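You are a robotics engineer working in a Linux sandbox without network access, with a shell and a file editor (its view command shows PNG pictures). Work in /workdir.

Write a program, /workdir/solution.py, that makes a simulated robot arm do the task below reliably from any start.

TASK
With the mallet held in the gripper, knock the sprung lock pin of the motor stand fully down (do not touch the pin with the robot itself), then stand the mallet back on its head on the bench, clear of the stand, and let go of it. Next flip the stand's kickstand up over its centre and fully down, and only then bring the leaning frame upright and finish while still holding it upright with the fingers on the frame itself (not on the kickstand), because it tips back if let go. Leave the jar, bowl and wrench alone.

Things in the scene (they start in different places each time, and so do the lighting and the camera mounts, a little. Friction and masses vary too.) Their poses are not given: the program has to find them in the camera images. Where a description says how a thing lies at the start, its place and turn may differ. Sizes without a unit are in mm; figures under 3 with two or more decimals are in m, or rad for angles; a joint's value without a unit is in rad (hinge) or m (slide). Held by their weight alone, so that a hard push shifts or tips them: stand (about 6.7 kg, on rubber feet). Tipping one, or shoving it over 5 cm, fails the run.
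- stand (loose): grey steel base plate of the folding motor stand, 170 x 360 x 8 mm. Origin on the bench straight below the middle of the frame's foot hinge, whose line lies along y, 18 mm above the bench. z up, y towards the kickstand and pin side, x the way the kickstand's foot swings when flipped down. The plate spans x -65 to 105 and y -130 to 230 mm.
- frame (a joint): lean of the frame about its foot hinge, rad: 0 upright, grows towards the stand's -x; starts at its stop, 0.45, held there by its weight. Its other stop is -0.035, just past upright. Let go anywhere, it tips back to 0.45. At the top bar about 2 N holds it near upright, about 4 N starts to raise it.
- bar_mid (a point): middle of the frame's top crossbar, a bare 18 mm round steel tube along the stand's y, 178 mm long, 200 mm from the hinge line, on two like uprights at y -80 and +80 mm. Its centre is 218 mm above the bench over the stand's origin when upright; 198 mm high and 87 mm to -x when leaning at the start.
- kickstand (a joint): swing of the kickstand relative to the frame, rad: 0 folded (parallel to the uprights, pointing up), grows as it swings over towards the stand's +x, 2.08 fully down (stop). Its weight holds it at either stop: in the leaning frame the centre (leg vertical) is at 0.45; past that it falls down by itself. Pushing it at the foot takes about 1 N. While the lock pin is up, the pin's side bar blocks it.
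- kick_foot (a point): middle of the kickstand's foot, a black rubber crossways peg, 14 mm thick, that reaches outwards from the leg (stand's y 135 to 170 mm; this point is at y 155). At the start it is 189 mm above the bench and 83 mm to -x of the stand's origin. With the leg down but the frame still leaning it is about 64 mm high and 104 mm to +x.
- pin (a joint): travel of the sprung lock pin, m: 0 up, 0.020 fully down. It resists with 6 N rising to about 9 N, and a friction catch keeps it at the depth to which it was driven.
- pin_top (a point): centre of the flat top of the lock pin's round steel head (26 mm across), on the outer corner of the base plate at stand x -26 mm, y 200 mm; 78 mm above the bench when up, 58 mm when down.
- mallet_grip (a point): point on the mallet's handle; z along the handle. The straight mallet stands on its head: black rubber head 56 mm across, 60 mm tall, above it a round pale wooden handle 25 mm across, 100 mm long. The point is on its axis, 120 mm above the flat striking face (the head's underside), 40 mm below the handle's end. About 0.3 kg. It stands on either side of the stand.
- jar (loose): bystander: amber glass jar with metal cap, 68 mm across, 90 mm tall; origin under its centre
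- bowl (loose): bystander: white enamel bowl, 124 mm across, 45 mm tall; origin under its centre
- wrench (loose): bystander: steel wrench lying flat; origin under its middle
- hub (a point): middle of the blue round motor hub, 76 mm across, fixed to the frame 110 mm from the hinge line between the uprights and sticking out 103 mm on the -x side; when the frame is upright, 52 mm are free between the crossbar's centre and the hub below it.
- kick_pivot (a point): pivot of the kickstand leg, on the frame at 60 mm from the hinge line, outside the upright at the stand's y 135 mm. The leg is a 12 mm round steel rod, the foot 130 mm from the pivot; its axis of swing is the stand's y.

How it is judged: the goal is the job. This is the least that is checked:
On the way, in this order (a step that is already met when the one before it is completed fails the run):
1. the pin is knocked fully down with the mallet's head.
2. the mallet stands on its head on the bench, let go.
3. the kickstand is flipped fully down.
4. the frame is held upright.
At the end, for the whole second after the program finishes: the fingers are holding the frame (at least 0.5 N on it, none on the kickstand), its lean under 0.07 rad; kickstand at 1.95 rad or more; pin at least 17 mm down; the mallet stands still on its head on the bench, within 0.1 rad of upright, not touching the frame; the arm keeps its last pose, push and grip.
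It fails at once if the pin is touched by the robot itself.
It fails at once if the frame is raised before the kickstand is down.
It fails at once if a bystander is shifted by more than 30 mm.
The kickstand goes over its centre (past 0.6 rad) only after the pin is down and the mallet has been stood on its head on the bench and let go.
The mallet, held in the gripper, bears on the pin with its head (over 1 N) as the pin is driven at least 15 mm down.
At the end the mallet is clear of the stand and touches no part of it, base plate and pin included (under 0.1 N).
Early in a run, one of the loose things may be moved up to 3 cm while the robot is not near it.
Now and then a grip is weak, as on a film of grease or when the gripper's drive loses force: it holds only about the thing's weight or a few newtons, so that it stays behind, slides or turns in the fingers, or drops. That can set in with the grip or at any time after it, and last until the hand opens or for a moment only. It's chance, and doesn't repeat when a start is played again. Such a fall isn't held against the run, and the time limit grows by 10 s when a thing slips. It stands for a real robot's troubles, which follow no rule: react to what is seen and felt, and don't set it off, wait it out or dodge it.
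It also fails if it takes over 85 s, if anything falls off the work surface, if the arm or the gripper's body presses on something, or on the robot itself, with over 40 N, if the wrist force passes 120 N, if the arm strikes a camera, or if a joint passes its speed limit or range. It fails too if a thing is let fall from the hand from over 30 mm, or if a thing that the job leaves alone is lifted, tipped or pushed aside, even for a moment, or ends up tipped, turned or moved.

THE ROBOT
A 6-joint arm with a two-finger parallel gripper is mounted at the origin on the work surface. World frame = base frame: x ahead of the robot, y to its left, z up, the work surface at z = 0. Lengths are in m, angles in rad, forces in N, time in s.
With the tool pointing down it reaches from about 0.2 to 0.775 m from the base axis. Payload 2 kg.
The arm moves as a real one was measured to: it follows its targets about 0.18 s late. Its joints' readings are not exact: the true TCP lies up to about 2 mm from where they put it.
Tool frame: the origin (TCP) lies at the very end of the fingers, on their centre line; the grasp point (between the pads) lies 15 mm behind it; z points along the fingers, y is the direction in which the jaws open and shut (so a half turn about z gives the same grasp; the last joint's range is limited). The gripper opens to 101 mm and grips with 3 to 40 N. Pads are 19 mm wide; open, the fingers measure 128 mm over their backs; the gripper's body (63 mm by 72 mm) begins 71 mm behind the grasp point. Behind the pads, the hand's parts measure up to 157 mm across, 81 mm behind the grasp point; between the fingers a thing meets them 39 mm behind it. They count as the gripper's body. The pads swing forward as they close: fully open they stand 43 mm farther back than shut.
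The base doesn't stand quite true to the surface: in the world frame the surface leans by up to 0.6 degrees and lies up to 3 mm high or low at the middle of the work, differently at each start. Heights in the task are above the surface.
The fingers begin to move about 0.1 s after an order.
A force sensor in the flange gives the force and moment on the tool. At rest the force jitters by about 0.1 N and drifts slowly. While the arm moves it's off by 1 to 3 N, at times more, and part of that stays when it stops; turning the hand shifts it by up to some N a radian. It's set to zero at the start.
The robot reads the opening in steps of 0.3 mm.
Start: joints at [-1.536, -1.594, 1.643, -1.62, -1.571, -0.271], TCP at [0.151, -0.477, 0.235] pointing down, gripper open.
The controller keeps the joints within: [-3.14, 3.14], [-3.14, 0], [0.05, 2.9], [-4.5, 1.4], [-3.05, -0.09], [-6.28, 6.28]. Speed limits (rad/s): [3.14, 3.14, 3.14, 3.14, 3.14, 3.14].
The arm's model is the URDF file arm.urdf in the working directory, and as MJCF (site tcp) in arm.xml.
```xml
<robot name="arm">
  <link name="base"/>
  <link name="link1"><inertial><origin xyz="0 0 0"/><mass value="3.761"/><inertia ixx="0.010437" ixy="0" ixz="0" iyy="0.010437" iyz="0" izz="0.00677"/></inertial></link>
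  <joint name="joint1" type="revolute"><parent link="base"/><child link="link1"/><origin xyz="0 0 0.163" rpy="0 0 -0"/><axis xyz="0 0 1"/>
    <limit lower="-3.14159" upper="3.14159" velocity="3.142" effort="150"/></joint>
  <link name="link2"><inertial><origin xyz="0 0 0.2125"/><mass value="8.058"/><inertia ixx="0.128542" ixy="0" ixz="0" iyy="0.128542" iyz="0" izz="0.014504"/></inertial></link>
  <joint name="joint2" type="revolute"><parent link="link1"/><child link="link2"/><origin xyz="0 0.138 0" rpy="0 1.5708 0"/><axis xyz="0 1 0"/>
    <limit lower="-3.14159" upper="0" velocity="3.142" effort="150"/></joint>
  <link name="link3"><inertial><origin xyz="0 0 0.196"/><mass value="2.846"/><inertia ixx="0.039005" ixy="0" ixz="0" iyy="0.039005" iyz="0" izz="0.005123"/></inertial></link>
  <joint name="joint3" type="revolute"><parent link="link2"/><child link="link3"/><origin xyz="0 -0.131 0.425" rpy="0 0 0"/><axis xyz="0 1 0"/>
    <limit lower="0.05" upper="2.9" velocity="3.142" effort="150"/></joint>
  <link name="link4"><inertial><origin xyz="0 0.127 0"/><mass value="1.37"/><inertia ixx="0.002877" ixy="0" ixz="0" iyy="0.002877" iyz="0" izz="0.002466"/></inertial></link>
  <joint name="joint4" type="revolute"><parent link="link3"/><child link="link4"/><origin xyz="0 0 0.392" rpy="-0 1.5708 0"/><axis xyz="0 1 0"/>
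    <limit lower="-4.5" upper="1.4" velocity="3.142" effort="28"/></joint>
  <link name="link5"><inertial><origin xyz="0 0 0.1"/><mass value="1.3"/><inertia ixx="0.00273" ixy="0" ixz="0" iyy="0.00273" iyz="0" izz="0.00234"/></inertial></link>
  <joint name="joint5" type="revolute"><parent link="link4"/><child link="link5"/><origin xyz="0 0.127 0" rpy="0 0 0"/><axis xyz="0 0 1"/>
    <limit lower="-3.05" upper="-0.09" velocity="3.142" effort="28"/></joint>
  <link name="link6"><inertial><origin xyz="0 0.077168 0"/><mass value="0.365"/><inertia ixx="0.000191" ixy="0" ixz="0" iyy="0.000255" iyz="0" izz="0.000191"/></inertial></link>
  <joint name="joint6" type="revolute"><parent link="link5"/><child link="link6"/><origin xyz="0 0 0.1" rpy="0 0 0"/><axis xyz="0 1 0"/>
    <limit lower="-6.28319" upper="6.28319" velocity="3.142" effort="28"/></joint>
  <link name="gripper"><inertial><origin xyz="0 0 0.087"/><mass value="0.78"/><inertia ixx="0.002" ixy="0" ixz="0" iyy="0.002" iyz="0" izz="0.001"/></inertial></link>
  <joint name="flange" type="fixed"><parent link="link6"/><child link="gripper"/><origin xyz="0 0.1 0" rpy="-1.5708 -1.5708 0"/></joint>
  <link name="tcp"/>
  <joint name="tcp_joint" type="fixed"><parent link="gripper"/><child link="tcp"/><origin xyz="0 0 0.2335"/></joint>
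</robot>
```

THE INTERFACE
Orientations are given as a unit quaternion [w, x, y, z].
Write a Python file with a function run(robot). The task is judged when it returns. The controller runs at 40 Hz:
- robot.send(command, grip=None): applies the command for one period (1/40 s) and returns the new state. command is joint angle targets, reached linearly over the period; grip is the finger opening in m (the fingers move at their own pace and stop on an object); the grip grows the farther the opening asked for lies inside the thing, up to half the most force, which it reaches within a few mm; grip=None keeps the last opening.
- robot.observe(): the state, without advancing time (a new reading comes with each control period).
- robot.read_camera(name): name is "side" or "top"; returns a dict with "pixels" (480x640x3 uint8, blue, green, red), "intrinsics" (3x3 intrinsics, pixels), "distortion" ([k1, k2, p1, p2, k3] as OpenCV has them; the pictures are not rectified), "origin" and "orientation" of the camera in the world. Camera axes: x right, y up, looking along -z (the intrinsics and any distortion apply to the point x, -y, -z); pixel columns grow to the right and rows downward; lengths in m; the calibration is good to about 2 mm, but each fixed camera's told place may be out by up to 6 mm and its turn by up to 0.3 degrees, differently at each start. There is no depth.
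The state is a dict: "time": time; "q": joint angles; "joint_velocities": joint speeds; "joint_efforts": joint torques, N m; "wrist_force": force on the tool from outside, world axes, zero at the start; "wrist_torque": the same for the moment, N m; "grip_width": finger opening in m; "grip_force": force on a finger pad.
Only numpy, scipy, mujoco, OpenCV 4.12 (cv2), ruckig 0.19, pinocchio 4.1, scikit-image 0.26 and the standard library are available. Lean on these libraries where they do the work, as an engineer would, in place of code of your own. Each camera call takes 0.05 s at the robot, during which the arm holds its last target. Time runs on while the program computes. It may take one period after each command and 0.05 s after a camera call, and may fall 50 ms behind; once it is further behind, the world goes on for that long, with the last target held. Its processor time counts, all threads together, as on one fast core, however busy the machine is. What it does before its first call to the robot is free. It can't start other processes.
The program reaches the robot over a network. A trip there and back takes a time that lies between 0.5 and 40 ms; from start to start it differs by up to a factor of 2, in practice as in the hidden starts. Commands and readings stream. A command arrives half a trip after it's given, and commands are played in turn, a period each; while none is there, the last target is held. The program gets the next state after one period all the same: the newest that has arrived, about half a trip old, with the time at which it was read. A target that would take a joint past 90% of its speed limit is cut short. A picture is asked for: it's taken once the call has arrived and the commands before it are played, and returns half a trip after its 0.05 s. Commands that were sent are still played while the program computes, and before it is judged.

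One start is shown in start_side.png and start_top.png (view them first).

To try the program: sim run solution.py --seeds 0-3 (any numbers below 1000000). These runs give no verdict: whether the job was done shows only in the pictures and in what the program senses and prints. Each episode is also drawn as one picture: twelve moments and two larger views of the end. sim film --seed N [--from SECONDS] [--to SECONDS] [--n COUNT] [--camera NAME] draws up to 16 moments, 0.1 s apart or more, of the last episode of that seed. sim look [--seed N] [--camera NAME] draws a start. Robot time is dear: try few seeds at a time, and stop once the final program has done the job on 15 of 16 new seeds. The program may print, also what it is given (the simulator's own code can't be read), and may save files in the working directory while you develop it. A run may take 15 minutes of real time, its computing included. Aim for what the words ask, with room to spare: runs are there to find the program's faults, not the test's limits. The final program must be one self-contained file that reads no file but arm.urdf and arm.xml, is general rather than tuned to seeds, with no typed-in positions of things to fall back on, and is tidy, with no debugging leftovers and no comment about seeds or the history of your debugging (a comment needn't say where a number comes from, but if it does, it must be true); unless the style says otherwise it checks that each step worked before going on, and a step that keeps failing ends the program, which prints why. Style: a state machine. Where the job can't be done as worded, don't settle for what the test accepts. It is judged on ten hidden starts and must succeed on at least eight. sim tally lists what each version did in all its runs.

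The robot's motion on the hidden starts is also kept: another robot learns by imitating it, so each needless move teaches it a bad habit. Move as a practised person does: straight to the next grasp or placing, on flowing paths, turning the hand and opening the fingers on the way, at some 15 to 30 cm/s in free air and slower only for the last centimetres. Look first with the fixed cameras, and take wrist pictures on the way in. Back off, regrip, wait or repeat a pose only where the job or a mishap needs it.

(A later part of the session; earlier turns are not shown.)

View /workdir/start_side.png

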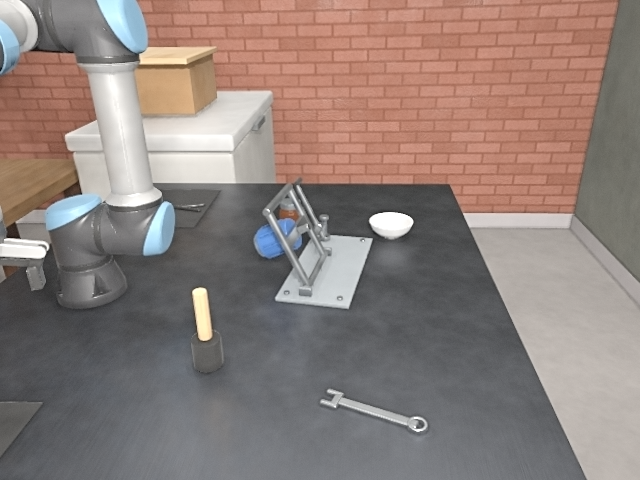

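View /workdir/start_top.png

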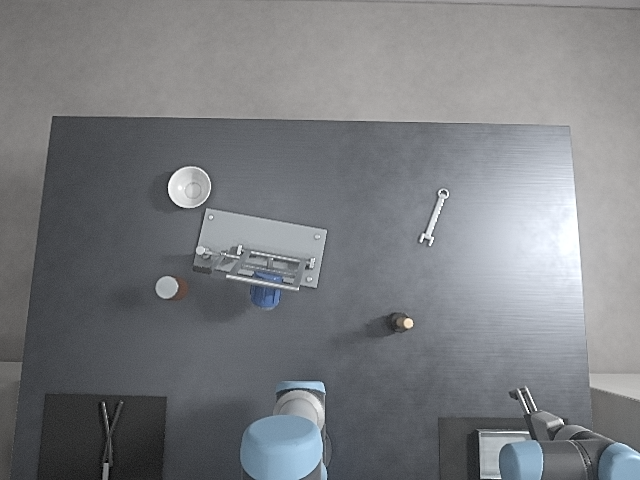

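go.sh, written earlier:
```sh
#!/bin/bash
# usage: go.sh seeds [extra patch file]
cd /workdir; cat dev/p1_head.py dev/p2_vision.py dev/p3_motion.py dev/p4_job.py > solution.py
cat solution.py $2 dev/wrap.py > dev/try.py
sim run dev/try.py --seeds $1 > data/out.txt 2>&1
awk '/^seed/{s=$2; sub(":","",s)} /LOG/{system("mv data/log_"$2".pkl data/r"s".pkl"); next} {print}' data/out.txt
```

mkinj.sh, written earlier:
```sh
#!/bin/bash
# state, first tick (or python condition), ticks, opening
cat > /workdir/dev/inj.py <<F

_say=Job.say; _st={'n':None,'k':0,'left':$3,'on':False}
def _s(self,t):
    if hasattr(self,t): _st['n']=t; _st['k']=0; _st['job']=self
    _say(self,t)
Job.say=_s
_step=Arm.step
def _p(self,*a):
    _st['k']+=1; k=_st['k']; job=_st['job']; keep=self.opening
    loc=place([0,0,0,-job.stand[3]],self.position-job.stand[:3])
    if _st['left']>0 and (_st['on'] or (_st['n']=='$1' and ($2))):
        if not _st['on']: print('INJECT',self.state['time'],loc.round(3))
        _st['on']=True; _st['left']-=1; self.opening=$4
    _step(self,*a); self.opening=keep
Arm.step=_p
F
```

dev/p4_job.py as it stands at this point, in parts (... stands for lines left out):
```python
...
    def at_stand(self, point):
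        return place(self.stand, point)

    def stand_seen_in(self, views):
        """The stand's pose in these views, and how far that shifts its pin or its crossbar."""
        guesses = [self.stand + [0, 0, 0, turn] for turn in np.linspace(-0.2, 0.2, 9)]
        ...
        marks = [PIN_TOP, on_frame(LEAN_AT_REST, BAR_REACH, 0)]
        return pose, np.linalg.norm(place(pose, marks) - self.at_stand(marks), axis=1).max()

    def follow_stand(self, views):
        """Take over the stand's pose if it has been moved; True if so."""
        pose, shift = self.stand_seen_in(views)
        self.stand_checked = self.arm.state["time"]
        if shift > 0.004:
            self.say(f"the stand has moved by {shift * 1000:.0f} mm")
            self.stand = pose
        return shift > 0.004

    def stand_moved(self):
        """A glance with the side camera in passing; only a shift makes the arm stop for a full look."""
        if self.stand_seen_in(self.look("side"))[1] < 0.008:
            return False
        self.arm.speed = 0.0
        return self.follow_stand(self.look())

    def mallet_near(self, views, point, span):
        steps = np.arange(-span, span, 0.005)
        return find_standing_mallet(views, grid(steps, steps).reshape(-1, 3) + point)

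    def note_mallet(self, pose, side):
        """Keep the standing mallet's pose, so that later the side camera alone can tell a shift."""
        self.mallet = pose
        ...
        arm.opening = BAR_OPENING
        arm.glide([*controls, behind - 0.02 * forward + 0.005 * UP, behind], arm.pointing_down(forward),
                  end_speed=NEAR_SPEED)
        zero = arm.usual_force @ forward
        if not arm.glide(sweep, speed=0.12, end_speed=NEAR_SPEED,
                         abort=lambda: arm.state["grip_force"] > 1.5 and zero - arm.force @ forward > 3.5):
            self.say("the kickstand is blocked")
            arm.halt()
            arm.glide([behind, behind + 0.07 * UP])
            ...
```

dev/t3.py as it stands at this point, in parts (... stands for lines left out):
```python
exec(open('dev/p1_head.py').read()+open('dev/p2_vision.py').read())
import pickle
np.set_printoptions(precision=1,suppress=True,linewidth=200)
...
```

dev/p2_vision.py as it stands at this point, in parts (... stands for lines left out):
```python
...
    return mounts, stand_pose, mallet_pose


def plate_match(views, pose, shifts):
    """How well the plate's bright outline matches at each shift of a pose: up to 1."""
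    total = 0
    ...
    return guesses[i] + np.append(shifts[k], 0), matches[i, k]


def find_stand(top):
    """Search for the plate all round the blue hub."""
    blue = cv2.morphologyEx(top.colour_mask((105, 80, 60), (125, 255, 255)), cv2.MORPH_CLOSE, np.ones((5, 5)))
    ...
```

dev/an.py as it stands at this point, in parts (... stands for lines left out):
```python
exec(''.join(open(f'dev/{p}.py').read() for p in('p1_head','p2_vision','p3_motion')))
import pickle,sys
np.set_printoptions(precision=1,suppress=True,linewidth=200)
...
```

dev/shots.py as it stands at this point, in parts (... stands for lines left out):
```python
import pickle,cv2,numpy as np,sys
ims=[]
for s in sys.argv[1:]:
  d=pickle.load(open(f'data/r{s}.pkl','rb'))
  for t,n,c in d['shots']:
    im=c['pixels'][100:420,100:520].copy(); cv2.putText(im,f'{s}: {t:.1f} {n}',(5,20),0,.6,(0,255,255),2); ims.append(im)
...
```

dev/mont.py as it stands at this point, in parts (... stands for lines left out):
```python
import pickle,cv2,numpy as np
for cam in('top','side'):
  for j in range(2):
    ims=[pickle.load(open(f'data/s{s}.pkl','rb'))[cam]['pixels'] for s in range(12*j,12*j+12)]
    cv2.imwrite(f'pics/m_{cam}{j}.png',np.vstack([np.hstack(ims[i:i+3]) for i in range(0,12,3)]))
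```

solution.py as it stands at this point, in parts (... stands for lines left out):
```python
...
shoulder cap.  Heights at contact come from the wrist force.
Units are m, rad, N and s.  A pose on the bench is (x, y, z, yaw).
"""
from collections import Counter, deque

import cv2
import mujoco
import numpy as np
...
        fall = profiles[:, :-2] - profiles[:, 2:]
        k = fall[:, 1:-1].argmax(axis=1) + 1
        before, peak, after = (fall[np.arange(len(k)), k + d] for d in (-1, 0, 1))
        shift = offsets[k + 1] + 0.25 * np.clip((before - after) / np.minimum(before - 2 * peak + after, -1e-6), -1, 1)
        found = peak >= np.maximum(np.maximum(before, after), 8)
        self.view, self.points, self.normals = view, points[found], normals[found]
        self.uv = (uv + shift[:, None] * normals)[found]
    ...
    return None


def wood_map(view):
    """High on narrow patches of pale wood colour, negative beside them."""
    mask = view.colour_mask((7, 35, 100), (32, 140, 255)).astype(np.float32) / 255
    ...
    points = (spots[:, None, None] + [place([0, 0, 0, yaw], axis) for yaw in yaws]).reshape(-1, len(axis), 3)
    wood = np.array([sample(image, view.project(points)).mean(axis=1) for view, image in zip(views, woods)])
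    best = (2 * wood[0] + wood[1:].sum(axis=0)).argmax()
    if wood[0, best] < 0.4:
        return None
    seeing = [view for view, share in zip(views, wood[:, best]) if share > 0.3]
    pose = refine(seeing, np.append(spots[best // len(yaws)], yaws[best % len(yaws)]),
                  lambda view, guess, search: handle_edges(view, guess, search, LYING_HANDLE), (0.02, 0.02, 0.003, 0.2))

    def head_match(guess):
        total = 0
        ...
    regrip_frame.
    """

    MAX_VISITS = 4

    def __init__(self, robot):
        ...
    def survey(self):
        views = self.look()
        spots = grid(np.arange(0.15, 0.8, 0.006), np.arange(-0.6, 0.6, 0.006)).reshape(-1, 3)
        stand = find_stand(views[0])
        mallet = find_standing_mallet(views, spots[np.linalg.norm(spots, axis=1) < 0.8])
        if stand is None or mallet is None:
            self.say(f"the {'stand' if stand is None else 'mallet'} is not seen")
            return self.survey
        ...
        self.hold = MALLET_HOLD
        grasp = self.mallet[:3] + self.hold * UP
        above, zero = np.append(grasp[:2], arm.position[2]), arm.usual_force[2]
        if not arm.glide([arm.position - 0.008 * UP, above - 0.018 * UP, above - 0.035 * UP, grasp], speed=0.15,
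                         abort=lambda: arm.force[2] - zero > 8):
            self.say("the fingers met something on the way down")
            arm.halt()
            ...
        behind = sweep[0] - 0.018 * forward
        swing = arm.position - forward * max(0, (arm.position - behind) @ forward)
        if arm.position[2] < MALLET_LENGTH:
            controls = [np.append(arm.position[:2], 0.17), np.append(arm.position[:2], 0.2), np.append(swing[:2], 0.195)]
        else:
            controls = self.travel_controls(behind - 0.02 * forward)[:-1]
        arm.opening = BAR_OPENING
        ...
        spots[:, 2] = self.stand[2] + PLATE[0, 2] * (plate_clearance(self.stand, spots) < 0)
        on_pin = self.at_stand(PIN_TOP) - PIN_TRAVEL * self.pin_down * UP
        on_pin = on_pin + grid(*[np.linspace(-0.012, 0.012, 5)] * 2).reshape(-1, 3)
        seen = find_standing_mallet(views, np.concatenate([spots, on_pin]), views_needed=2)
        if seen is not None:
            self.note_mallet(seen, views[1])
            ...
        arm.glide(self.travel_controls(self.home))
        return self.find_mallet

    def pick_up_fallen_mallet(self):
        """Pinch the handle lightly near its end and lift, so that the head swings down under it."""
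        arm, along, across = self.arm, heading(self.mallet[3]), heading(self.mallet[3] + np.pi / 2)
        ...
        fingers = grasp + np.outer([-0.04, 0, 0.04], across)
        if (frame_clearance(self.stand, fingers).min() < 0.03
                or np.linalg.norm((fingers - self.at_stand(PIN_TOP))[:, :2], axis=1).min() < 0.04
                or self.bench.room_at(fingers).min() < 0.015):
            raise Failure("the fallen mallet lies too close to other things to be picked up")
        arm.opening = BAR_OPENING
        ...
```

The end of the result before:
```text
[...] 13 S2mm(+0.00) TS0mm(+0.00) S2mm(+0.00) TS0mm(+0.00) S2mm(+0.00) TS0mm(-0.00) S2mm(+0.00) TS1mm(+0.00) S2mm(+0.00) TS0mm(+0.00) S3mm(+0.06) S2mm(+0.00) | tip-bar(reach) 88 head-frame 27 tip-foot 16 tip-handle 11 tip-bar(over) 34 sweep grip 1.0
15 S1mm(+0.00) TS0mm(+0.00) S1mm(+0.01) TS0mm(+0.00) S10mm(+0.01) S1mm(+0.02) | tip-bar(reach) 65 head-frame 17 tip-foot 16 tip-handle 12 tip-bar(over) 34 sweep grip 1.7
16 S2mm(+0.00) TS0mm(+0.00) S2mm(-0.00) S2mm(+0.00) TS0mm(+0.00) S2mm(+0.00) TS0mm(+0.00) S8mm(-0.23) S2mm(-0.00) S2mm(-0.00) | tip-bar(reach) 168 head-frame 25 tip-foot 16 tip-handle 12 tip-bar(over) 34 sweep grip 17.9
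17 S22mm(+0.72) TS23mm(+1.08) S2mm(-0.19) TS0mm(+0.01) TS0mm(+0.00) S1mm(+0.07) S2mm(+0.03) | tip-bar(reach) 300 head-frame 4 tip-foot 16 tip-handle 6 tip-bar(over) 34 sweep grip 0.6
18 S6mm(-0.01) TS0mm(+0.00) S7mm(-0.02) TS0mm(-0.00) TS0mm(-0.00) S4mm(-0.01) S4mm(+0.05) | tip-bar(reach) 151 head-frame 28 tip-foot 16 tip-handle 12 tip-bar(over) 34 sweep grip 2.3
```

```bash
cd /workdir; python - <<'E'
p='dev/p4_job.py'; s=open(p).read()
a=s.index("    def stand_seen_in("); b=s.index("    def mallet_near(")
s=s[:a]+'''    def follow_stand(self, views):
        """Take over the stand's pose if it has been moved; True if so."""
        self.stand_checked = self.arm.state["time"]
        pose = refine(views, search_near(views, self.stand)[0], plate_edges)
        marks = [PIN_TOP, on_frame(LEAN_AT_REST, BAR_REACH, 0)]
        shift = np.linalg.norm(place(pose, marks) - self.at_stand(marks), axis=1).max()
        if shift < 0.003 or plate_match(views, pose)[0] < max(plate_match(views, self.stand)[0] - 0.02, 0.4):
            return False
        self.say(f"the stand has moved by {shift * 1000:.0f} mm")
        self.stand = pose
        return True

    def stand_moved(self):
        """A glance with the side camera in passing; only a shift makes the arm stop for a full look."""
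        side = self.look("side")
        if search_near(side, self.stand)[1] < plate_match(side, self.stand)[0] + 0.12:
            return False
        self.arm.speed = 0.0
        return self.follow_stand(self.look())

'''+s[b:]
s=s.replace('''        zero = arm.usual_force @ forward
        if not arm.glide(sweep, speed=0.12, end_speed=NEAR_SPEED,
                         abort=lambda: arm.state["grip_force"] > 1.5 and zero - arm.force @ forward > 3.5):
''','''        zero, loads = arm.usual_force, deque([0.0], maxlen=3)

        def blocked():
            loads.append(arm.state["grip_force"])
            return min(loads) > 1.5 and (zero - arm.force) @ forward > 3.5

        if not arm.glide(sweep, speed=0.12, end_speed=NEAR_SPEED, abort=blocked):
''')
open(p,'w').write(s)
p='dev/p2_vision.py'; s=open(p).read()
s=s.replace("def plate_match(views, pose, shifts):","def plate_match(views, pose, shifts=np.zeros((1, 3))):")
s=s.replace('''def find_stand(''','''def search_near(views, pose):
    return search_plate(views, [pose + [0, 0, 0, turn] for turn in np.linspace(-0.2, 0.2, 9)], 0.048)


def find_stand(''')
open(p,'w').write(s)
E
cat > dev/t5.py <<'E'
exec(''.join(open(f'dev/{p}.py').read() for p in('p1_head','p2_vision','p3_motion','p4_job')))
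import pickle,sys,types
rng=np.random.default_rng(1)
for s in [0,1,2,3,4,5,6,7,8,9,10,11,12,13,15,16,17,18]:
    d=pickle.load(open(f'data/r{s}.pkl','rb')); st=d['stand']; S=d['shots'][2:-2]
    pairs=[i for i in range(len(S)-1) if S[i][1]=='top']; i=pairs[-1]
    mk=lambda k:View(S[k][2],d['mounts'][S[k][1]]); side=[mk(i-1)]; res=[]
    g0=search_near(side,st)[1]-plate_match(side,st)[0]; gains=[]; errs=[[],[]]
    for _ in range(16):
        a=rng.uniform(0,6.28); b=st+np.r_[rng.uniform(.012,.03)*heading(a),rng.uniform(-.04,.04)]
        gains.append(search_near(side,b)[1]-plate_match(side,b)[0])
        for e,k in zip(errs,(pairs[-2],i)):
            j=Job.__new__(Job); j.stand=b; j.arm=types.SimpleNamespace(state={'time':0}); j.say=lambda t:0
            j.follow_stand([mk(k),mk(k+1)]); e.append(np.linalg.norm(place(j.stand,PIN_TOP)-place(st,PIN_TOP))*1e3)
    print(s,'still %.2f moved min %.2f missed %d'%(g0,min(gains),sum(np.array(gains)<.12)),'follow err',[np.sort(e)[[8,-1]].round(1).tolist() for e in errs])
E
python dev/t5.py
```

```text
0 still 0.19 moved min 0.38 missed 0 follow err [[0.0, 0.1], [0.1, 0.2]]
1 still 0.02 moved min 0.14 missed 0 follow err [[0.3, 0.3], [0.3, 0.3]]
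2 still 0.08 moved min 0.19 missed 0 follow err [[0.1, 0.1], [0.2, 0.2]]
3 still 0.04 moved min 0.39 missed 0 follow err [[0.1, 0.1], [0.1, 0.1]]
4 still 0.00 moved min 0.22 missed 0 follow err [[0.1, 0.1], [0.1, 0.1]]
5 still 0.00 moved min 0.34 missed 0 follow err [[0.0, 0.1], [0.1, 0.1]]
6 still 0.06 moved min 0.10 missed 1 follow err [[0.1, 0.1], [0.1, 0.2]]
7 still 0.01 moved min 0.15 missed 0 follow err [[0.0, 0.1], [0.0, 0.2]]
8 still 0.09 moved min 0.00 missed 1 follow err [[0.4, 0.5], [0.4, 0.5]]
9 still 0.01 moved min 0.06 missed 1 follow err [[0.2, 0.2], [0.2, 0.3]]
10 still 0.02 moved min 0.51 missed 0 follow err [[0.1, 0.1], [0.1, 0.2]]
11 still 0.01 moved min 0.37 missed 0 follow err [[0.1, 0.2], [0.2, 0.2]]
12 still 0.01 moved min 0.31 missed 0 follow err [[0.1, 0.1], [0.1, 0.1]]
13 still 0.00 moved min 0.07 missed 1 follow err [[0.8, 0.8], [0.1, 0.1]]
15 still 0.05 moved min 0.40 missed 0 follow err [[0.2, 0.2], [0.3, 0.3]]
16 still 0.00 moved min 0.44 missed 0 follow err [[0.1, 0.2], [0.1, 0.1]]
17 still 0.05 moved min 0.13 missed 0 follow err [[0.1, 0.2], [0.3, 0.4]]
18 still 0.01 moved min 0.44 missed 0 follow err [[0.1, 0.1], [0.1, 0.1]]
```

```bash
cd /workdir; cat > dev/t6.py <<'E'
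src=''.join(open(f'dev/{p}.py').read() for p in('p1_head','p2_vision')).replace("    if wood[0, best] < 0.4:","    print(wood[:,best].round(2),end=' ')\n    if wood[0, best] < 0.4:")
exec(src)
import pickle
spots = grid(np.arange(0.15, 0.8, 0.006), np.arange(-0.6, 0.6, 0.006)).reshape(-1, 3)
print('standing:')
for s in range(24):
    d=pickle.load(open(f'data/s{s}.pkl','rb')); find_lying_mallet([View(d['top']),View(d['side'])],spots)
print('\nlying:')
for s,t0 in((10,8.7),(13,9.3),(18,10.7)):
    d=pickle.load(open(f'data/r{s}.pkl','rb')); V=[View(c,d['mounts'][n]) for t,n,c in d['shots'] if abs(t-t0)<.1]; print(find_lying_mallet(V,spots))
E
python dev/t6.py
```

```text
standing:
[ 0.49 -0.08] [0.39 0.56] [0.17 0.72] [0.45 0.36] [0.45 0.21] [ 0.49 -0.06] [ 0.5  -0.07] [0.3 0.1] [0.28 0.27] [0.32 0.15] [0.42 0.15] [0.42 0.31] [0.39 0.16] [ 0.5 -0.1] [ 0.43 -0.04] [0.32 0.25] [0.41 0.26] [0.41 0.17] [ 0.35 -0.05] [0.24 0.13] [0.25 0.1 ] [ 0.4  -0.07] [ 0.38 -0.01] [0.   0.73] 
lying:
[0.76 0.23] [ 5.20032818e-01  7.53158340e-02 -1.12828833e-04  4.76484972e+00]
[0.75 0.77] [6.29426578e-01 1.66032723e-01 1.53985783e-04 4.77990849e+00]
[0.7  0.68] [3.90386633e-01 3.43116888e-01 1.12086695e-03 2.59104633e+00]
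```

```bash
cd /workdir; python - <<'E'
p='dev/p2_vision.py'; s=open(p).read()
s=s.replace("if wood[0, best] < 0.4:","if wood[0, best] < 0.58:")
s=s.replace('''    shift = offsets[k + 1] + 0.25 * np.clip((before - after) / np.minimum(before - 2 * peak + after, -1e-6), -1, 1)
''','''    curvature = np.minimum(before - 2 * peak + after, -1e-6)
        shift = offsets[k + 1] + 0.25 * np.clip((before - after) / curvature, -1, 1)
''')
s=s.replace('''    pose = refine(seeing, np.append(spots[best // len(yaws)], yaws[best % len(yaws)]),
                  lambda view, guess, search: handle_edges(view, guess, search, LYING_HANDLE), (0.02, 0.02, 0.003, 0.2))
''','''    pose = np.append(spots[best // len(yaws)], yaws[best % len(yaws)])
    pose = refine(seeing, pose, partial(handle_edges, shape=LYING_HANDLE), (0.02, 0.02, 0.003, 0.2))
''')
open(p,'w').write(s)
p='dev/p1_head.py'; s=open(p).read()
s=s.replace("from collections import Counter, deque\n","from collections import Counter, deque\nfrom functools import partial\n")
open(p,'w').write(s)
p='dev/p4_job.py'; s=open(p).read()
a=s.index("        seen = find_standing_mallet(views, np.concatenate"); b=s.index("    def pick_up_fallen_mallet")
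s=s[:a]+'''        spots = np.concatenate([spots, on_pin])
        standing = find_standing_mallet(views, spots, views_needed=2)
        if standing is None:
            lying = find_lying_mallet(views, spots)
            if lying is not None:
                self.mallet = lying
                return self.pick_up_fallen_mallet
            standing = find_standing_mallet(views[:1], spots)
        if standing is None:
            self.say("the mallet is not seen")
            arm.glide(self.travel_controls(self.home))
            return self.find_mallet
        self.note_mallet(standing, views[1])
        if self.pin_down and clear_of_stand(self.stand, standing[:3], 0.015):
            return self.flip_kickstand
        return self.reach_for_mallet

'''+s[b:]
s=s.replace("MAX_VISITS = 4","MAX_VISITS = 5").replace("room_at(fingers).min() < 0.015","room_at(fingers).min() < 0.025")
s=s.replace('''        spots = grid(np.arange(0.15, 0.8, 0.006), np.arange(-0.6, 0.6, 0.006)).reshape(-1, 3)
        stand = find_stand(views[0])
        mallet = find_standing_mallet(views, spots[np.linalg.norm(spots, axis=1) < 0.8])
''','''        stand = find_stand(views[0])
        mallet = find_standing_mallet(views, spots_within_reach())
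''').replace("spots = grid(np.arange(0.15, 0.8, 0.006), np.arange(-0.6, 0.6, 0.006)).reshape(-1, 3)","spots = spots_within_reach()")
s=s.replace('''        if not arm.glide([arm.position - 0.008 * UP, above - 0.018 * UP, above - 0.035 * UP, grasp], speed=0.15,
                         abort=arm.bumped):''','''        controls = [arm.position - 0.008 * UP, above - 0.018 * UP, above - 0.035 * UP, grasp]
        if not arm.glide(controls, speed=0.15, abort=arm.bumped):''')
s=s.replace('''            controls = [np.append(arm.position[:2], 0.17), np.append(arm.position[:2], 0.2), np.append(swing[:2], 0.195)]
''','''            controls = [np.append(p[:2], z) for p, z in ((arm.position, 0.172), (arm.position, 0.2), (swing, 0.195))]
''')
open(p,'w').write(s)
p='dev/p2_vision.py'; s=open(p).read()
s=s.replace('''def wood_map(''','''def spots_within_reach():
    spots = grid(np.arange(0.15, 0.8, 0.006), np.arange(-0.6, 0.6, 0.006)).reshape(-1, 3)
    return spots[np.linalg.norm(spots, axis=1) < 0.8]


def wood_map(''')
open(p,'w').write(s)
E
cat dev/p1_head.py dev/p2_vision.py dev/p3_motion.py dev/p4_job.py > solution.py; awk 'length>120{print FILENAME": "FNR}' solution.py; wc -l solution.py; cat dev/p4_job.py
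F='printed|survey|drawn'
dev/mkinj.sh knock_pin "k>=1" 200 0.0246; dev/go.sh 14 dev/inj.py | grep -vE "$F"
```

```bash
cd /workdir; F='printed|survey|drawn|_frame$'
dev/mkinj.sh carry_to_pin "loc[1]>0.0" 8 0.04; dev/go.sh 19-20 dev/inj.py | grep -vE "$F"; dev/mkinj.sh knock_pin "k>=1" 8 0.04;  dev/go.sh 21-22 dev/inj.py | grep -vE "$F"; python dev/an.py 14 19 20 21 22
```

View /workdir/pics/z.png

```text
1067 solution.py
# ------------------------------------------------------------------------------------------- job


class Job:
    """The state machine.  Each state is a method that returns the next state, or None at the end.

    survey > reach_for_mallet > grip_mallet > carry_to_pin > knock_pin > put_mallet_down
           > flip_kickstand > grip_frame > raise_frame > hold_frame

    A slip or a miss leads to regrip_on_pin, check_mallet, find_mallet, pick_up_fallen_mallet or
    regrip_frame.
    """

    MAX_VISITS = 5

    def __init__(self, robot):
        self.robot = robot
        self.arm = Arm(robot)
        self.home = self.arm.position
        self.mounts = {"top": np.zeros(6), "side": np.zeros(6)}
        self.eyes = {}
        self.bench = None
        self.stand = self.mallet = None
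        self.stand_checked = 0.0  # time of the last full look at the stand
        self.side_error = np.zeros(4)  # what the side camera alone adds to the mallet's pose
        self.hold = MALLET_HOLD  # TCP above the striking face of the mallet in the hand
        self.pin_down = False
        self.lean = LEAN_AT_REST  # the lean that the hand is placed for
        self.free_force = None  # wrist reading just before the fingers close on the frame

    def run(self):
        state, visits = self.survey, Counter()
        while state is not None:
            visits[state.__name__] += 1
            if visits[state.__name__] > self.MAX_VISITS:
                raise Failure(f"{state.__name__} did not work in {self.MAX_VISITS} tries")
            self.say(state.__name__)
            state = state()

    def say(self, text):
        print(f"{self.arm.state['time']:5.1f} s  {text}")

    # Seeing.

    def look(self, *names):
        return [View(self.robot.read_camera(name), self.mounts[name]) for name in names or self.mounts]

    def at_stand(self, point):
        return place(self.stand, point)

    def follow_stand(self, views):
        """Take over the stand's pose if it has been moved; True if so."""
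        self.stand_checked = self.arm.state["time"]
        pose = refine(views, search_near(views, self.stand)[0], plate_edges)
        marks = [PIN_TOP, on_frame(LEAN_AT_REST, BAR_REACH, 0)]
        shift = np.linalg.norm(place(pose, marks) - self.at_stand(marks), axis=1).max()
        if shift < 0.003 or plate_match(views, pose)[0] < max(plate_match(views, self.stand)[0] - 0.02, 0.4):
            return False
        self.say(f"the stand has moved by {shift * 1000:.0f} mm")
        self.stand = pose
        return True

    def stand_moved(self):
        """A glance with the side camera in passing; only a shift makes the arm stop for a full look."""
        side = self.look("side")
        if search_near(side, self.stand)[1] < plate_match(side, self.stand)[0] + 0.12:
            return False
        self.arm.speed = 0.0
        return self.follow_stand(self.look())

    def mallet_near(self, views, point, span):
        steps = np.arange(-span, span, 0.005)
        return find_standing_mallet(views, grid(steps, steps).reshape(-1, 3) + point)

    def note_mallet(self, pose, side):
        """Keep the standing mallet's pose, so that later the side camera alone can tell a shift."""
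        self.mallet = pose
        alone = self.mallet_near([side], pose[:3], 0.02)
        self.side_error = np.zeros(4) if alone is None else np.clip(alone - pose, -0.012, 0.012)

    # Gripping.

    def holds(self, width):
        return abs(self.arm.state["grip_width"] - width) < 0.004

    def grips_firmly(self, width):
        return self.holds(width) and self.arm.state["grip_force"] > FIRM_GRIP

    def mallet_gone(self):
        return self.arm.state["grip_width"] < HANDLE_WIDTH - 0.004

    def grip(self, width, meanwhile=lambda: None):
        """Close on a thing of this width; True if the grip is firm."""
        self.arm.opening = width - SQUEEZE
        self.arm.step()
        meanwhile()
        return self.arm.wait(0.9, lambda: self.grips_firmly(width))

    def open_to(self, opening, enough):
        """Open the fingers, and wait only until they are wide enough."""
        self.arm.opening = opening
        if not self.arm.wait(1.5, lambda: self.arm.state["grip_width"] > enough):
            raise Failure("the fingers do not open")

    # Ways.

    def travel_controls(self, goal):
        """Control points that take the empty hand over everything on the bench and down to the goal."""
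        start = self.arm.position
        if np.linalg.norm((goal - start)[:2]) < 0.05:
            return [np.append(goal[:2], max(start[2], goal[2])), goal]
        middle = (start + goal) / 2 * [1, 1, 0]
        middle = middle * max(1, 0.36 / np.linalg.norm(middle)) + 0.29 * UP
        rise = [np.append(start[:2], 0.28)] if start[2] < 0.23 else []
        return [*rise, middle, np.append(goal[:2], 0.28), goal]

    def carry_controls(self, goal):
        """Control points that take the mallet up, along a free route and to above the goal."""
        start = self.arm.position
        route = self.bench.route(start, goal, self.stand)
        heights = np.linspace(max(start[2] - self.hold + 0.03, 0.07), max(goal[2] + 0.045, 0.06), len(route))
        near_bystander = np.convolve(self.bench.room_at(route) <= SAFE_ROOM, [1, 1, 1], "same") > 0
        near_plate = plate_clearance(self.stand, route) < 0.04
        route[:, 2] = self.hold + np.max([heights, OVER_BYSTANDERS * near_bystander, OVER_PLATE * near_plate], axis=0)
        return [start + 0.55 * (route[0] - start), *route]

    def bar_grasp(self, lean):
        return self.at_stand(on_frame(lean, BAR_REACH, 0)) - PAD_DEPTH * UP

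    # States of the plain run.

    def survey(self):
        views = self.look()
        stand = find_stand(views[0])
        mallet = find_standing_mallet(views, spots_within_reach())
        if stand is None or mallet is None:
            self.say(f"the {'stand' if stand is None else 'mallet'} is not seen")
            return self.survey
        mounts, self.stand, mallet = reconcile(views, self.arm.shoulder_cap(), stand, mallet)
        self.mounts = dict(zip(self.mounts, mounts))
        self.eyes = {name: view.origin for name, view in zip(self.mounts, views)}
        self.note_mallet(mallet, views[1])
        self.bench = Bench(views[0], self.stand, mallet)
        return self.reach_for_mallet

    def reach_for_mallet(self):
        """The jaws go along the side camera's line of sight, the least certain direction, if there is room."""
        arm = self.arm
        above = self.mallet[:3] + (MALLET_LENGTH + 0.04) * UP
        sight = above - self.eyes["side"]
        jaws = [heading(np.arctan2(sight[1], sight[0]) + turn) for turn in (0, -0.4, 0.4, -0.8, 0.8, -1.2, 1.2, 1.57)]
        room = [frame_clearance(self.stand, above + np.outer([-0.055, 0.055], j)).min() for j in jaws]
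        arm.opening = MALLET_OPENING
        from_afar = np.linalg.norm(above - arm.position) > 0.05
        arm.glide(self.travel_controls(above), arm.pointing_down(jaws[np.argmax(np.minimum(room, 0.04))]),
                  end_speed=NEAR_SPEED * from_afar)
        return self.grip_mallet

    def grip_mallet(self):
        arm = self.arm
        seen = self.mallet_near(self.look("side"), self.mallet[:3], 0.045)
        if seen is None:
            seen = self.mallet_near(self.look("top"), self.mallet[:3], 0.045)
        else:
            seen = seen - self.side_error
        if seen is None:
            return self.find_mallet
        shift = (seen - self.mallet)[:2]
        if np.linalg.norm(shift * [1, 0.4]) > 0.0025:
            self.say(f"the mallet has moved by {np.linalg.norm(shift) * 1000:.0f} mm")
            self.mallet = seen
        self.hold = MALLET_HOLD
        grasp = self.mallet[:3] + self.hold * UP
        above = np.append(grasp[:2], arm.position[2])
        controls = [arm.position - 0.008 * UP, above - 0.018 * UP, above - 0.035 * UP, grasp]
        if not arm.glide(controls, speed=0.15, abort=arm.bumped):
            self.say("the fingers met something on the way down")
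            arm.halt()
            return self.find_mallet
        if not self.grip(HANDLE_WIDTH, lambda: self.follow_stand(self.look())):
            if not self.holds(HANDLE_WIDTH):
                self.say("the fingers missed the handle")
                return self.find_mallet
            self.say("the grip is weak")
            self.open_to(0.045, 0.04)
            if not self.grip(HANDLE_WIDTH):
                return self.find_mallet
        return self.put_mallet_down if self.pin_down else self.carry_to_pin

    def carry_to_pin(self):
        arm = self.arm
        pin = self.at_stand(PIN_TOP)
        look_due = self.stand_checked < EARLY and frame_clearance(self.stand, arm.position) > 0.15

        def upset():
            nonlocal look_due
            if look_due and frame_clearance(self.stand, arm.position) < 0.15:
                look_due = False
                return self.stand_moved()
            return self.mallet_gone()

        arrived = arm.glide(self.carry_controls(pin) + [pin + (self.hold + 0.025) * UP],
                            arm.pointing_down(heading(self.stand[3] + np.pi / 2)),
                            end_speed=NEAR_SPEED, turning=(0.2, 0.85), abort=upset)
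        if self.mallet_gone():
            self.say("the mallet slipped out")
            return self.check_mallet
        if not arrived:
            return self.carry_to_pin
        if self.stand_moved():
            arm.glide([np.append(self.at_stand(PIN_TOP)[:2], arm.position[2])])
        return self.knock_pin

    def knock_pin(self):
        """One downward stroke that meets the pin at speed and eases off as the pin nears its stop."""
        arm = self.arm
        stop, stop_force = self.at_stand(PIN_TOP)[2] - PIN_TRAVEL, 17
        lowest = stop + MALLET_HOLD - HANDLE_SLIDE - 0.014
        zero, met, push = arm.usual_force[2], None, 0.0
        while push < stop_force and arm.position[2] > lowest:
            bottom = stop + self.hold if met is None else met - PIN_TRAVEL
            speed = np.clip(8 * (arm.position[2] - bottom - 0.002), FEEL_SPEED, NEAR_SPEED)
            arm.step(arm.position - speed * DT * UP)
            if self.mallet_gone():
                self.say("the mallet slipped out")
                return self.find_mallet
            push = arm.force[2] - zero
            if push < 3:
                met = None
            elif met is None:
                met = arm.measured[2]
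        arm.halt()
        hold = arm.position[2] - stop
        travel = 0.0 if met is None else met - arm.position[2]
        if push < stop_force or (travel < 0.014 and hold > self.hold + 0.004):
            self.say("the pin was not felt to reach its stop")
            self.hold = max(self.hold, hold)
            return self.put_mallet_down
        self.say(f"the pin is at its stop after {travel * 1000:.0f} mm under load")
        self.pin_down, self.hold = True, hold
        if abs(hold - MALLET_HOLD) > 0.008 or not self.grips_firmly(HANDLE_WIDTH):
            self.say("the handle slides in the fingers")
            return self.regrip_on_pin
        return self.put_mallet_down

    def put_mallet_down(self):
        arm = self.arm
        onward = self.at_stand(on_leg(0, LEG_LENGTH, FOOT_Y) if self.pin_down else PIN_TOP)
        spot = self.bench.free_spot(arm.position, onward, self.stand) + self.stand[2] * UP
        arm.glide(self.carry_controls(spot) + [spot + (self.hold + height) * UP for height in (0.035, 0.005)],
                  arm.pointing_down(heading(self.stand[3])), end_speed=FEEL_SPEED, turning=(0.15, 0.85),
                  abort=lambda: self.mallet_gone() or (arm.measured[2] < self.hold + 0.055 and arm.bumped()))
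        zero, lowest = arm.usual_force[2], spot[2] + MALLET_HOLD - HANDLE_SLIDE
        while arm.force[2] - zero < 5 and arm.position[2] > lowest and not self.mallet_gone():
            arm.step(arm.position - FEEL_SPEED * DT * UP)
        if self.mallet_gone():
            self.say("the mallet slipped out")
            return self.find_mallet
        arm.halt()
        self.open_to(BAR_OPENING, HANDLE_WIDTH + 0.004)
        if not self.pin_down:
            self.mallet, self.side_error = np.append(spot, 0), np.zeros(4)
            return self.check_mallet
        views = self.look()
        self.follow_stand(views)
        seen = self.mallet_near(views, spot, 0.02)
        if seen is None or not clear_of_stand(self.stand, seen[:3], 0.01):
            self.say("the mallet is not seen standing clear of the stand")
            return self.find_mallet
        self.mallet = seen
        return self.flip_kickstand

    def flip_kickstand(self):
        """Sweep the foot over its centre with the back of a finger; the leg falls the rest of the way."""
        arm, forward = self.arm, heading(self.stand[3])
        lead = np.array([BAR_OPENING / 2 + FINGER_THICKNESS + FOOT_WIDTH / 2, 0, 0.02])
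        sweep = [self.at_stand(on_leg(kick, LEG_LENGTH, FOOT_Y) - lead) for kick in (0, 0.3, 0.6, 0.85)]
        behind = sweep[0] - 0.018 * forward
        swing = arm.position - forward * max(0, (arm.position - behind) @ forward)
        if arm.position[2] < MALLET_LENGTH:
            controls = [np.append(p[:2], z) for p, z in ((arm.position, 0.172), (arm.position, 0.2), (swing, 0.195))]
        else:
            controls = self.travel_controls(behind - 0.02 * forward)[:-1]
        arm.opening = BAR_OPENING
        arm.glide([*controls, behind - 0.02 * forward + 0.005 * UP, behind], arm.pointing_down(forward),
                  end_speed=NEAR_SPEED)
        zero, loads = arm.usual_force, deque([0.0], maxlen=3)

        def blocked():
            loads.append(arm.state["grip_force"])
            return min(loads) > 1.5 and (zero - arm.force) @ forward > 3.5

        if not arm.glide(sweep, speed=0.12, end_speed=NEAR_SPEED, abort=blocked):
            self.say("the kickstand is blocked")
            arm.halt()
            arm.glide([behind, behind + 0.07 * UP])
            self.pin_down = False
            return self.find_mallet
        return self.grip_frame

    def grip_frame(self):
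        """The hand aims a little towards upright, so that closing never forces the frame against its stop."""
        arm = self.arm
        self.lean = LEAN_AT_REST - 0.015
        grasp = self.bar_grasp(self.lean)
        arm.glide([arm.position + 0.015 * heading(self.stand[3]) + 0.03 * UP, self.at_stand([-0.04, 0.09, 0.255]),
                   grasp + 0.08 * UP, grasp + 0.04 * UP], end_speed=NEAR_SPEED)
        if not self.kickstand_is_down():
            self.say("the kickstand is not seen down")
            return self.flip_kickstand
        arm.glide([grasp], speed=0.15)
        self.free_force = arm.usual_force
        if self.grip(BAR_WIDTH):
            return self.raise_frame
        return self.regrip_frame

    def kickstand_is_down(self):
        for names in (["side"], ["top", "side"]):
            views = self.look(*names)
            down, folded = (leg_match(views, self.stand, kick) for kick in (KICK_DOWN, 0))
            if down > 0.55 or down > folded + 0.15:
                return True
            self.arm.speed = 0.0
            self.arm.wait(0.3)
        return False

    def raise_frame(self):
        """Follow the crossbar's arc, rising a little extra as the bar rolls on the pad that pushes it."""
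        arm, forward = self.arm, heading(self.stand[3])
        arc = [self.bar_grasp(lean) - lean * BAR_WIDTH / 2 * UP for lean in np.linspace(self.lean, -0.005, 6)]
        if not arm.glide(arm.position + arc[1:] - arc[0], speed=0.14,
                         abort=lambda: (self.free_force - arm.force) @ forward > 18):
            self.say("the frame resists")
            arm.halt()
        self.lean = 0.0
        return self.hold_frame

    def hold_frame(self):
        arm = self.arm
        arm.wait(0.2)
        lean = seen_lean(self.look("side")[0], self.stand)
        arm.step()
        if not self.grips_firmly(BAR_WIDTH):
            return self.regrip_frame
        self.say(f"the frame is held at a lean of {lean:.2f} rad")
        if lean > 0.045:
            self.lean = lean - 0.015
            return self.raise_frame
        return None

    # States after a mishap.

    def regrip_on_pin(self):
        """The mallet rests on the pin while the fingers take a fresh hold of it."""
        arm = self.arm
        self.open_to(0.04, 0.03)
        arm.glide([arm.position + (MALLET_HOLD - self.hold) * UP], speed=NEAR_SPEED)
        self.hold = MALLET_HOLD
        return self.put_mallet_down if self.grip(HANDLE_WIDTH) else self.find_mallet

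    def regrip_frame(self):
        """While the crossbar is between the fingers it rests on one of them, and they close again."""
        arm = self.arm
        if arm.state["grip_width"] > BAR_WIDTH - 0.004:
            self.say("the grip on the frame is weak")
            width = arm.state["grip_width"]
            self.open_to(width + 0.018, width + 0.013)
            if not self.grip(BAR_WIDTH):
                return self.regrip_frame
            return self.raise_frame if self.lean > 0 else self.hold_frame
        self.say("the fingers are not on the crossbar")
        arm.glide([np.append(arm.position[:2], 0.25)])
        self.open_to(BAR_OPENING, BAR_OPENING - 0.005)
        self.follow_stand(self.look())
        return self.grip_frame

    def clear_the_handle(self):
        self.open_to(MALLET_OPENING, 0.04)
        if self.arm.position[2] < MALLET_LENGTH + 0.02:
            self.arm.glide([np.append(self.arm.position[:2], MALLET_LENGTH + 0.04)])

    def check_mallet(self):
        """Take the mallet again at once if it stands under the hand."""
        self.clear_the_handle()
        if np.linalg.norm((self.arm.position - self.mallet[:3])[:2]) < 0.05:
            if self.mallet_near(self.look("side"), self.mallet[:3], 0.035) is not None:
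                return self.reach_for_mallet
        return self.find_mallet

    def find_mallet(self):
        """Move the arm out of the top camera's way and search for the mallet, standing or lying."""
        arm = self.arm
        lost_at = arm.measured * [1, 1, 0]
        self.clear_the_handle()
        for share in np.linspace(0, 1, 11):
            aside = np.append((arm.position + share * (self.home - arm.position))[:2], 0.27)
            if np.linalg.norm(aside[:2]) > REACH[0] and not arm.blocks_sight(aside, self.eyes["top"], lost_at):
                break
        arm.glide(self.travel_controls(aside))
        arm.wait(0.2)
        views = self.look()
        self.follow_stand(views)
        spots = spots_within_reach()
        spots[:, 2] = self.stand[2] + PLATE[0, 2] * (plate_clearance(self.stand, spots) < 0)
        on_pin = self.at_stand(PIN_TOP) - PIN_TRAVEL * self.pin_down * UP
        on_pin = on_pin + grid(*[np.linspace(-0.012, 0.012, 5)] * 2).reshape(-1, 3)
        spots = np.concatenate([spots, on_pin])
        standing = find_standing_mallet(views, spots, views_needed=2)
        if standing is None:
            lying = find_lying_mallet(views, spots)
            if lying is not None:
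                self.mallet = lying
                return self.pick_up_fallen_mallet
            standing = find_standing_mallet(views[:1], spots)
        if standing is None:
            self.say("the mallet is not seen")
            arm.glide(self.travel_controls(self.home))
            return self.find_mallet
        self.note_mallet(standing, views[1])
        if self.pin_down and clear_of_stand(self.stand, standing[:3], 0.015):
            return self.flip_kickstand
        return self.reach_for_mallet

    def pick_up_fallen_mallet(self):
        """Pinch the handle lightly near its end and lift, so that the head swings down under it."""
        arm, along, across = self.arm, heading(self.mallet[3]), heading(self.mallet[3] + np.pi / 2)
        pinch = 0.13  # from the striking face
        grasp = place(self.mallet, [pinch - 0.11, 0, HEAD_RADIUS - PAD_DEPTH])
        fingers = grasp + np.outer([-0.04, 0, 0.04], across)
        if (frame_clearance(self.stand, fingers).min() < 0.03
                or np.linalg.norm((fingers - self.at_stand(PIN_TOP))[:, :2], axis=1).min() < 0.04
                or self.bench.room_at(fingers).min() < 0.025):
            raise Failure("the fallen mallet lies too close to other things to be picked up")
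        arm.opening = BAR_OPENING
        arm.glide(self.travel_controls(grasp + 0.1 * UP), arm.pointing_down(across), end_speed=NEAR_SPEED)
        if not arm.glide([grasp], speed=0.1, abort=arm.bumped) or not self.grip(HANDLE_WIDTH):
            return self.find_mallet
        arm.opening = arm.state["grip_width"]

        def keep_light_grip():
            arm.opening += 1e-5 * np.clip(arm.state["grip_force"] - 6, -6, 6)
            return self.mallet_gone()

        arm.wait(0.3, keep_light_grip)
        top = grasp - 0.08 * along + (pinch - HEAD_RADIUS + 0.015) * UP
        if not arm.glide([grasp + 0.08 * UP, top], speed=0.1, abort=keep_light_grip) or not self.grip(HANDLE_WIDTH):
            return self.find_mallet
        self.hold = pinch - PAD_DEPTH + 0.02  # allows for some slide and a tilted head
        return self.put_mallet_down


def run(robot):
    try:
        Job(robot).run()
        print("done")
    except Failure as reason:
        print(f"gave up: {reason}")
seed 14: ran (18.93 s, 0.07 s of it while the program computed)
  peaks (forces smoothed over 0.04 s; joint_speed as a share of its limit): {'wrist_N': 17.16, 'joint_speed': 0.69}
      0.0 s  reach_for_mallet
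      3.8 s  grip_mallet
      4.6 s  the stand has moved by 15 mm
      5.1 s  carry_to_pin
      6.5 s  knock_pin
    INJECT 6.4833 [-0.026  0.2    0.215]
      8.7 s  the pin is at its stop after 34 mm under load
      8.7 s  the handle slides in the fingers
      8.7 s  regrip_on_pin
      9.5 s  put_mallet_down
     11.9 s  flip_kickstand
     14.2 s  grip_frame
     16.3 s  raise_frame
     17.2 s  hold_frame
     17.5 s  the frame is held at a lean of 0.01 rad
    done
1 run
```

```text
seed 19: ran (32.97 s, 0.07 s of it while the program computed)
  peaks (forces smoothed over 0.04 s; joint_speed as a share of its limit): {'wrist_N': 19.39, 'joint_speed': 0.71}
      0.0 s  reach_for_mallet
      2.3 s  grip_mallet
      3.2 s  the stand has moved by 28 mm
      3.6 s  carry_to_pin
    INJECT 4.8583 [0.092 0.002 0.202]
      5.3 s  the mallet slipped out
      5.3 s  check_mallet
      5.7 s  find_mallet
      7.7 s  pick_up_fallen_mallet
     13.3 s  put_mallet_down
     17.6 s  check_mallet
     18.4 s  reach_for_mallet
     19.7 s  grip_mallet
     19.7 s  the mallet has moved by 26 mm
     21.2 s  carry_to_pin
     22.5 s  knock_pin
     23.6 s  the pin is at its stop after 18 mm under load
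     23.6 s  put_mallet_down
     25.9 s  flip_kickstand
     31.5 s  the frame is held at a lean of 0.02 rad
    done
seed 20: ran (30.57 s, 0.08 s of it while the program computed)
  peaks (forces smoothed over 0.04 s; joint_speed as a share of its limit): {'wrist_N': 22.23, 'joint_speed': 0.74}
      0.0 s  reach_for_mallet
      2.0 s  grip_mallet
      3.3 s  carry_to_pin
    INJECT 4.4417 [-0.235  0.004  0.197]
      4.9 s  the mallet slipped out
      4.9 s  check_mallet
      5.2 s  find_mallet
      7.0 s  pick_up_fallen_mallet
     12.5 s  put_mallet_down
     14.6 s  check_mallet
     15.4 s  reach_for_mallet
     16.8 s  grip_mallet
     16.8 s  the mallet has moved by 25 mm
     18.3 s  carry_to_pin
     20.1 s  knock_pin
     21.2 s  the pin is at its stop after 18 mm under load
     21.2 s  put_mallet_down
     23.6 s  flip_kickstand
     29.1 s  the frame is held at a lean of 0.01 rad
    done
2 run
seed 21: ran (24.71 s, 0.08 s of it while the program computed)
  peaks (forces smoothed over 0.04 s; joint_speed as a share of its limit): {'wrist_N': 32.06, 'joint_speed': 0.73}
      0.0 s  reach_for_mallet
      3.6 s  grip_mallet
      4.5 s  the stand has moved by 20 mm
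      4.9 s  carry_to_pin
      6.6 s  knock_pin
    INJECT 6.5833 [-0.026  0.2    0.215]
      7.3 s  the pin was not felt to reach its stop
      7.3 s  put_mallet_down
      9.6 s  check_mallet
     10.4 s  reach_for_mallet
     11.8 s  grip_mallet
     13.2 s  carry_to_pin
     14.2 s  knock_pin
     15.4 s  the pin is at its stop after 1 mm under load
     15.4 s  put_mallet_down
     17.7 s  flip_kickstand
     23.3 s  the frame is held at a lean of 0.00 rad
    done
seed 22: ran (24.43 s, 0.07 s of it while the program computed)
  peaks (forces smoothed over 0.04 s; joint_speed as a share of its limit): {'wrist_N': 32.9, 'joint_speed': 0.74}
      0.0 s  reach_for_mallet
      2.2 s  grip_mallet
      3.5 s  carry_to_pin
      6.3 s  knock_pin
    INJECT 6.3083 [-0.026  0.2    0.215]
      7.0 s  the pin was not felt to reach its stop
      7.0 s  put_mallet_down
      9.3 s  check_mallet
     10.1 s  reach_for_mallet
     11.5 s  grip_mallet
     12.9 s  carry_to_pin
     14.0 s  knock_pin
     15.2 s  the pin is at its stop after 1 mm under load
     15.2 s  put_mallet_down
     17.5 s  flip_kickstand
     23.0 s  the frame is held at a lean of 0.00 rad
    done
2 run
14 yaw -11 release off [-3.9 -2.5] leg(down,folded) before/after [(0.32, 0.9), (0.9, 0.05)] lean 0.02 endF [-3.5  0.4  2.7] grip 17.1 mallet clear 54
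19 yaw -29 release off [-8.3  1.5] leg(down,folded) before/after [(0.38, 0.91), (0.89, 0.33)] lean 0.01 endF [-5.4 -1.3  2.1] grip 17.1 mallet clear 55
20 yaw 15 release off [-0.8 -2.4] leg(down,folded) before/after [(0.27, 0.58), (0.99, 0.63)] lean 0.01 endF [ -0.2 -14.3   3.3] grip 17.2 mallet clear 55
21 yaw 0 release off [0.5 8. ] leg(down,folded) before/after [(0.18, 0.45), (0.77, 0.24)] lean -0.01 endF [-6.4  1.5  2.8] grip 17.1 mallet clear 46
22 yaw 3 release off [0.3 1.7] leg(down,folded) before/after [(0.17, 0.95), (0.92, 0.28)] lean 0.00 endF [-0.   2.9  2.4] grip 17.1 mallet clear 50
```

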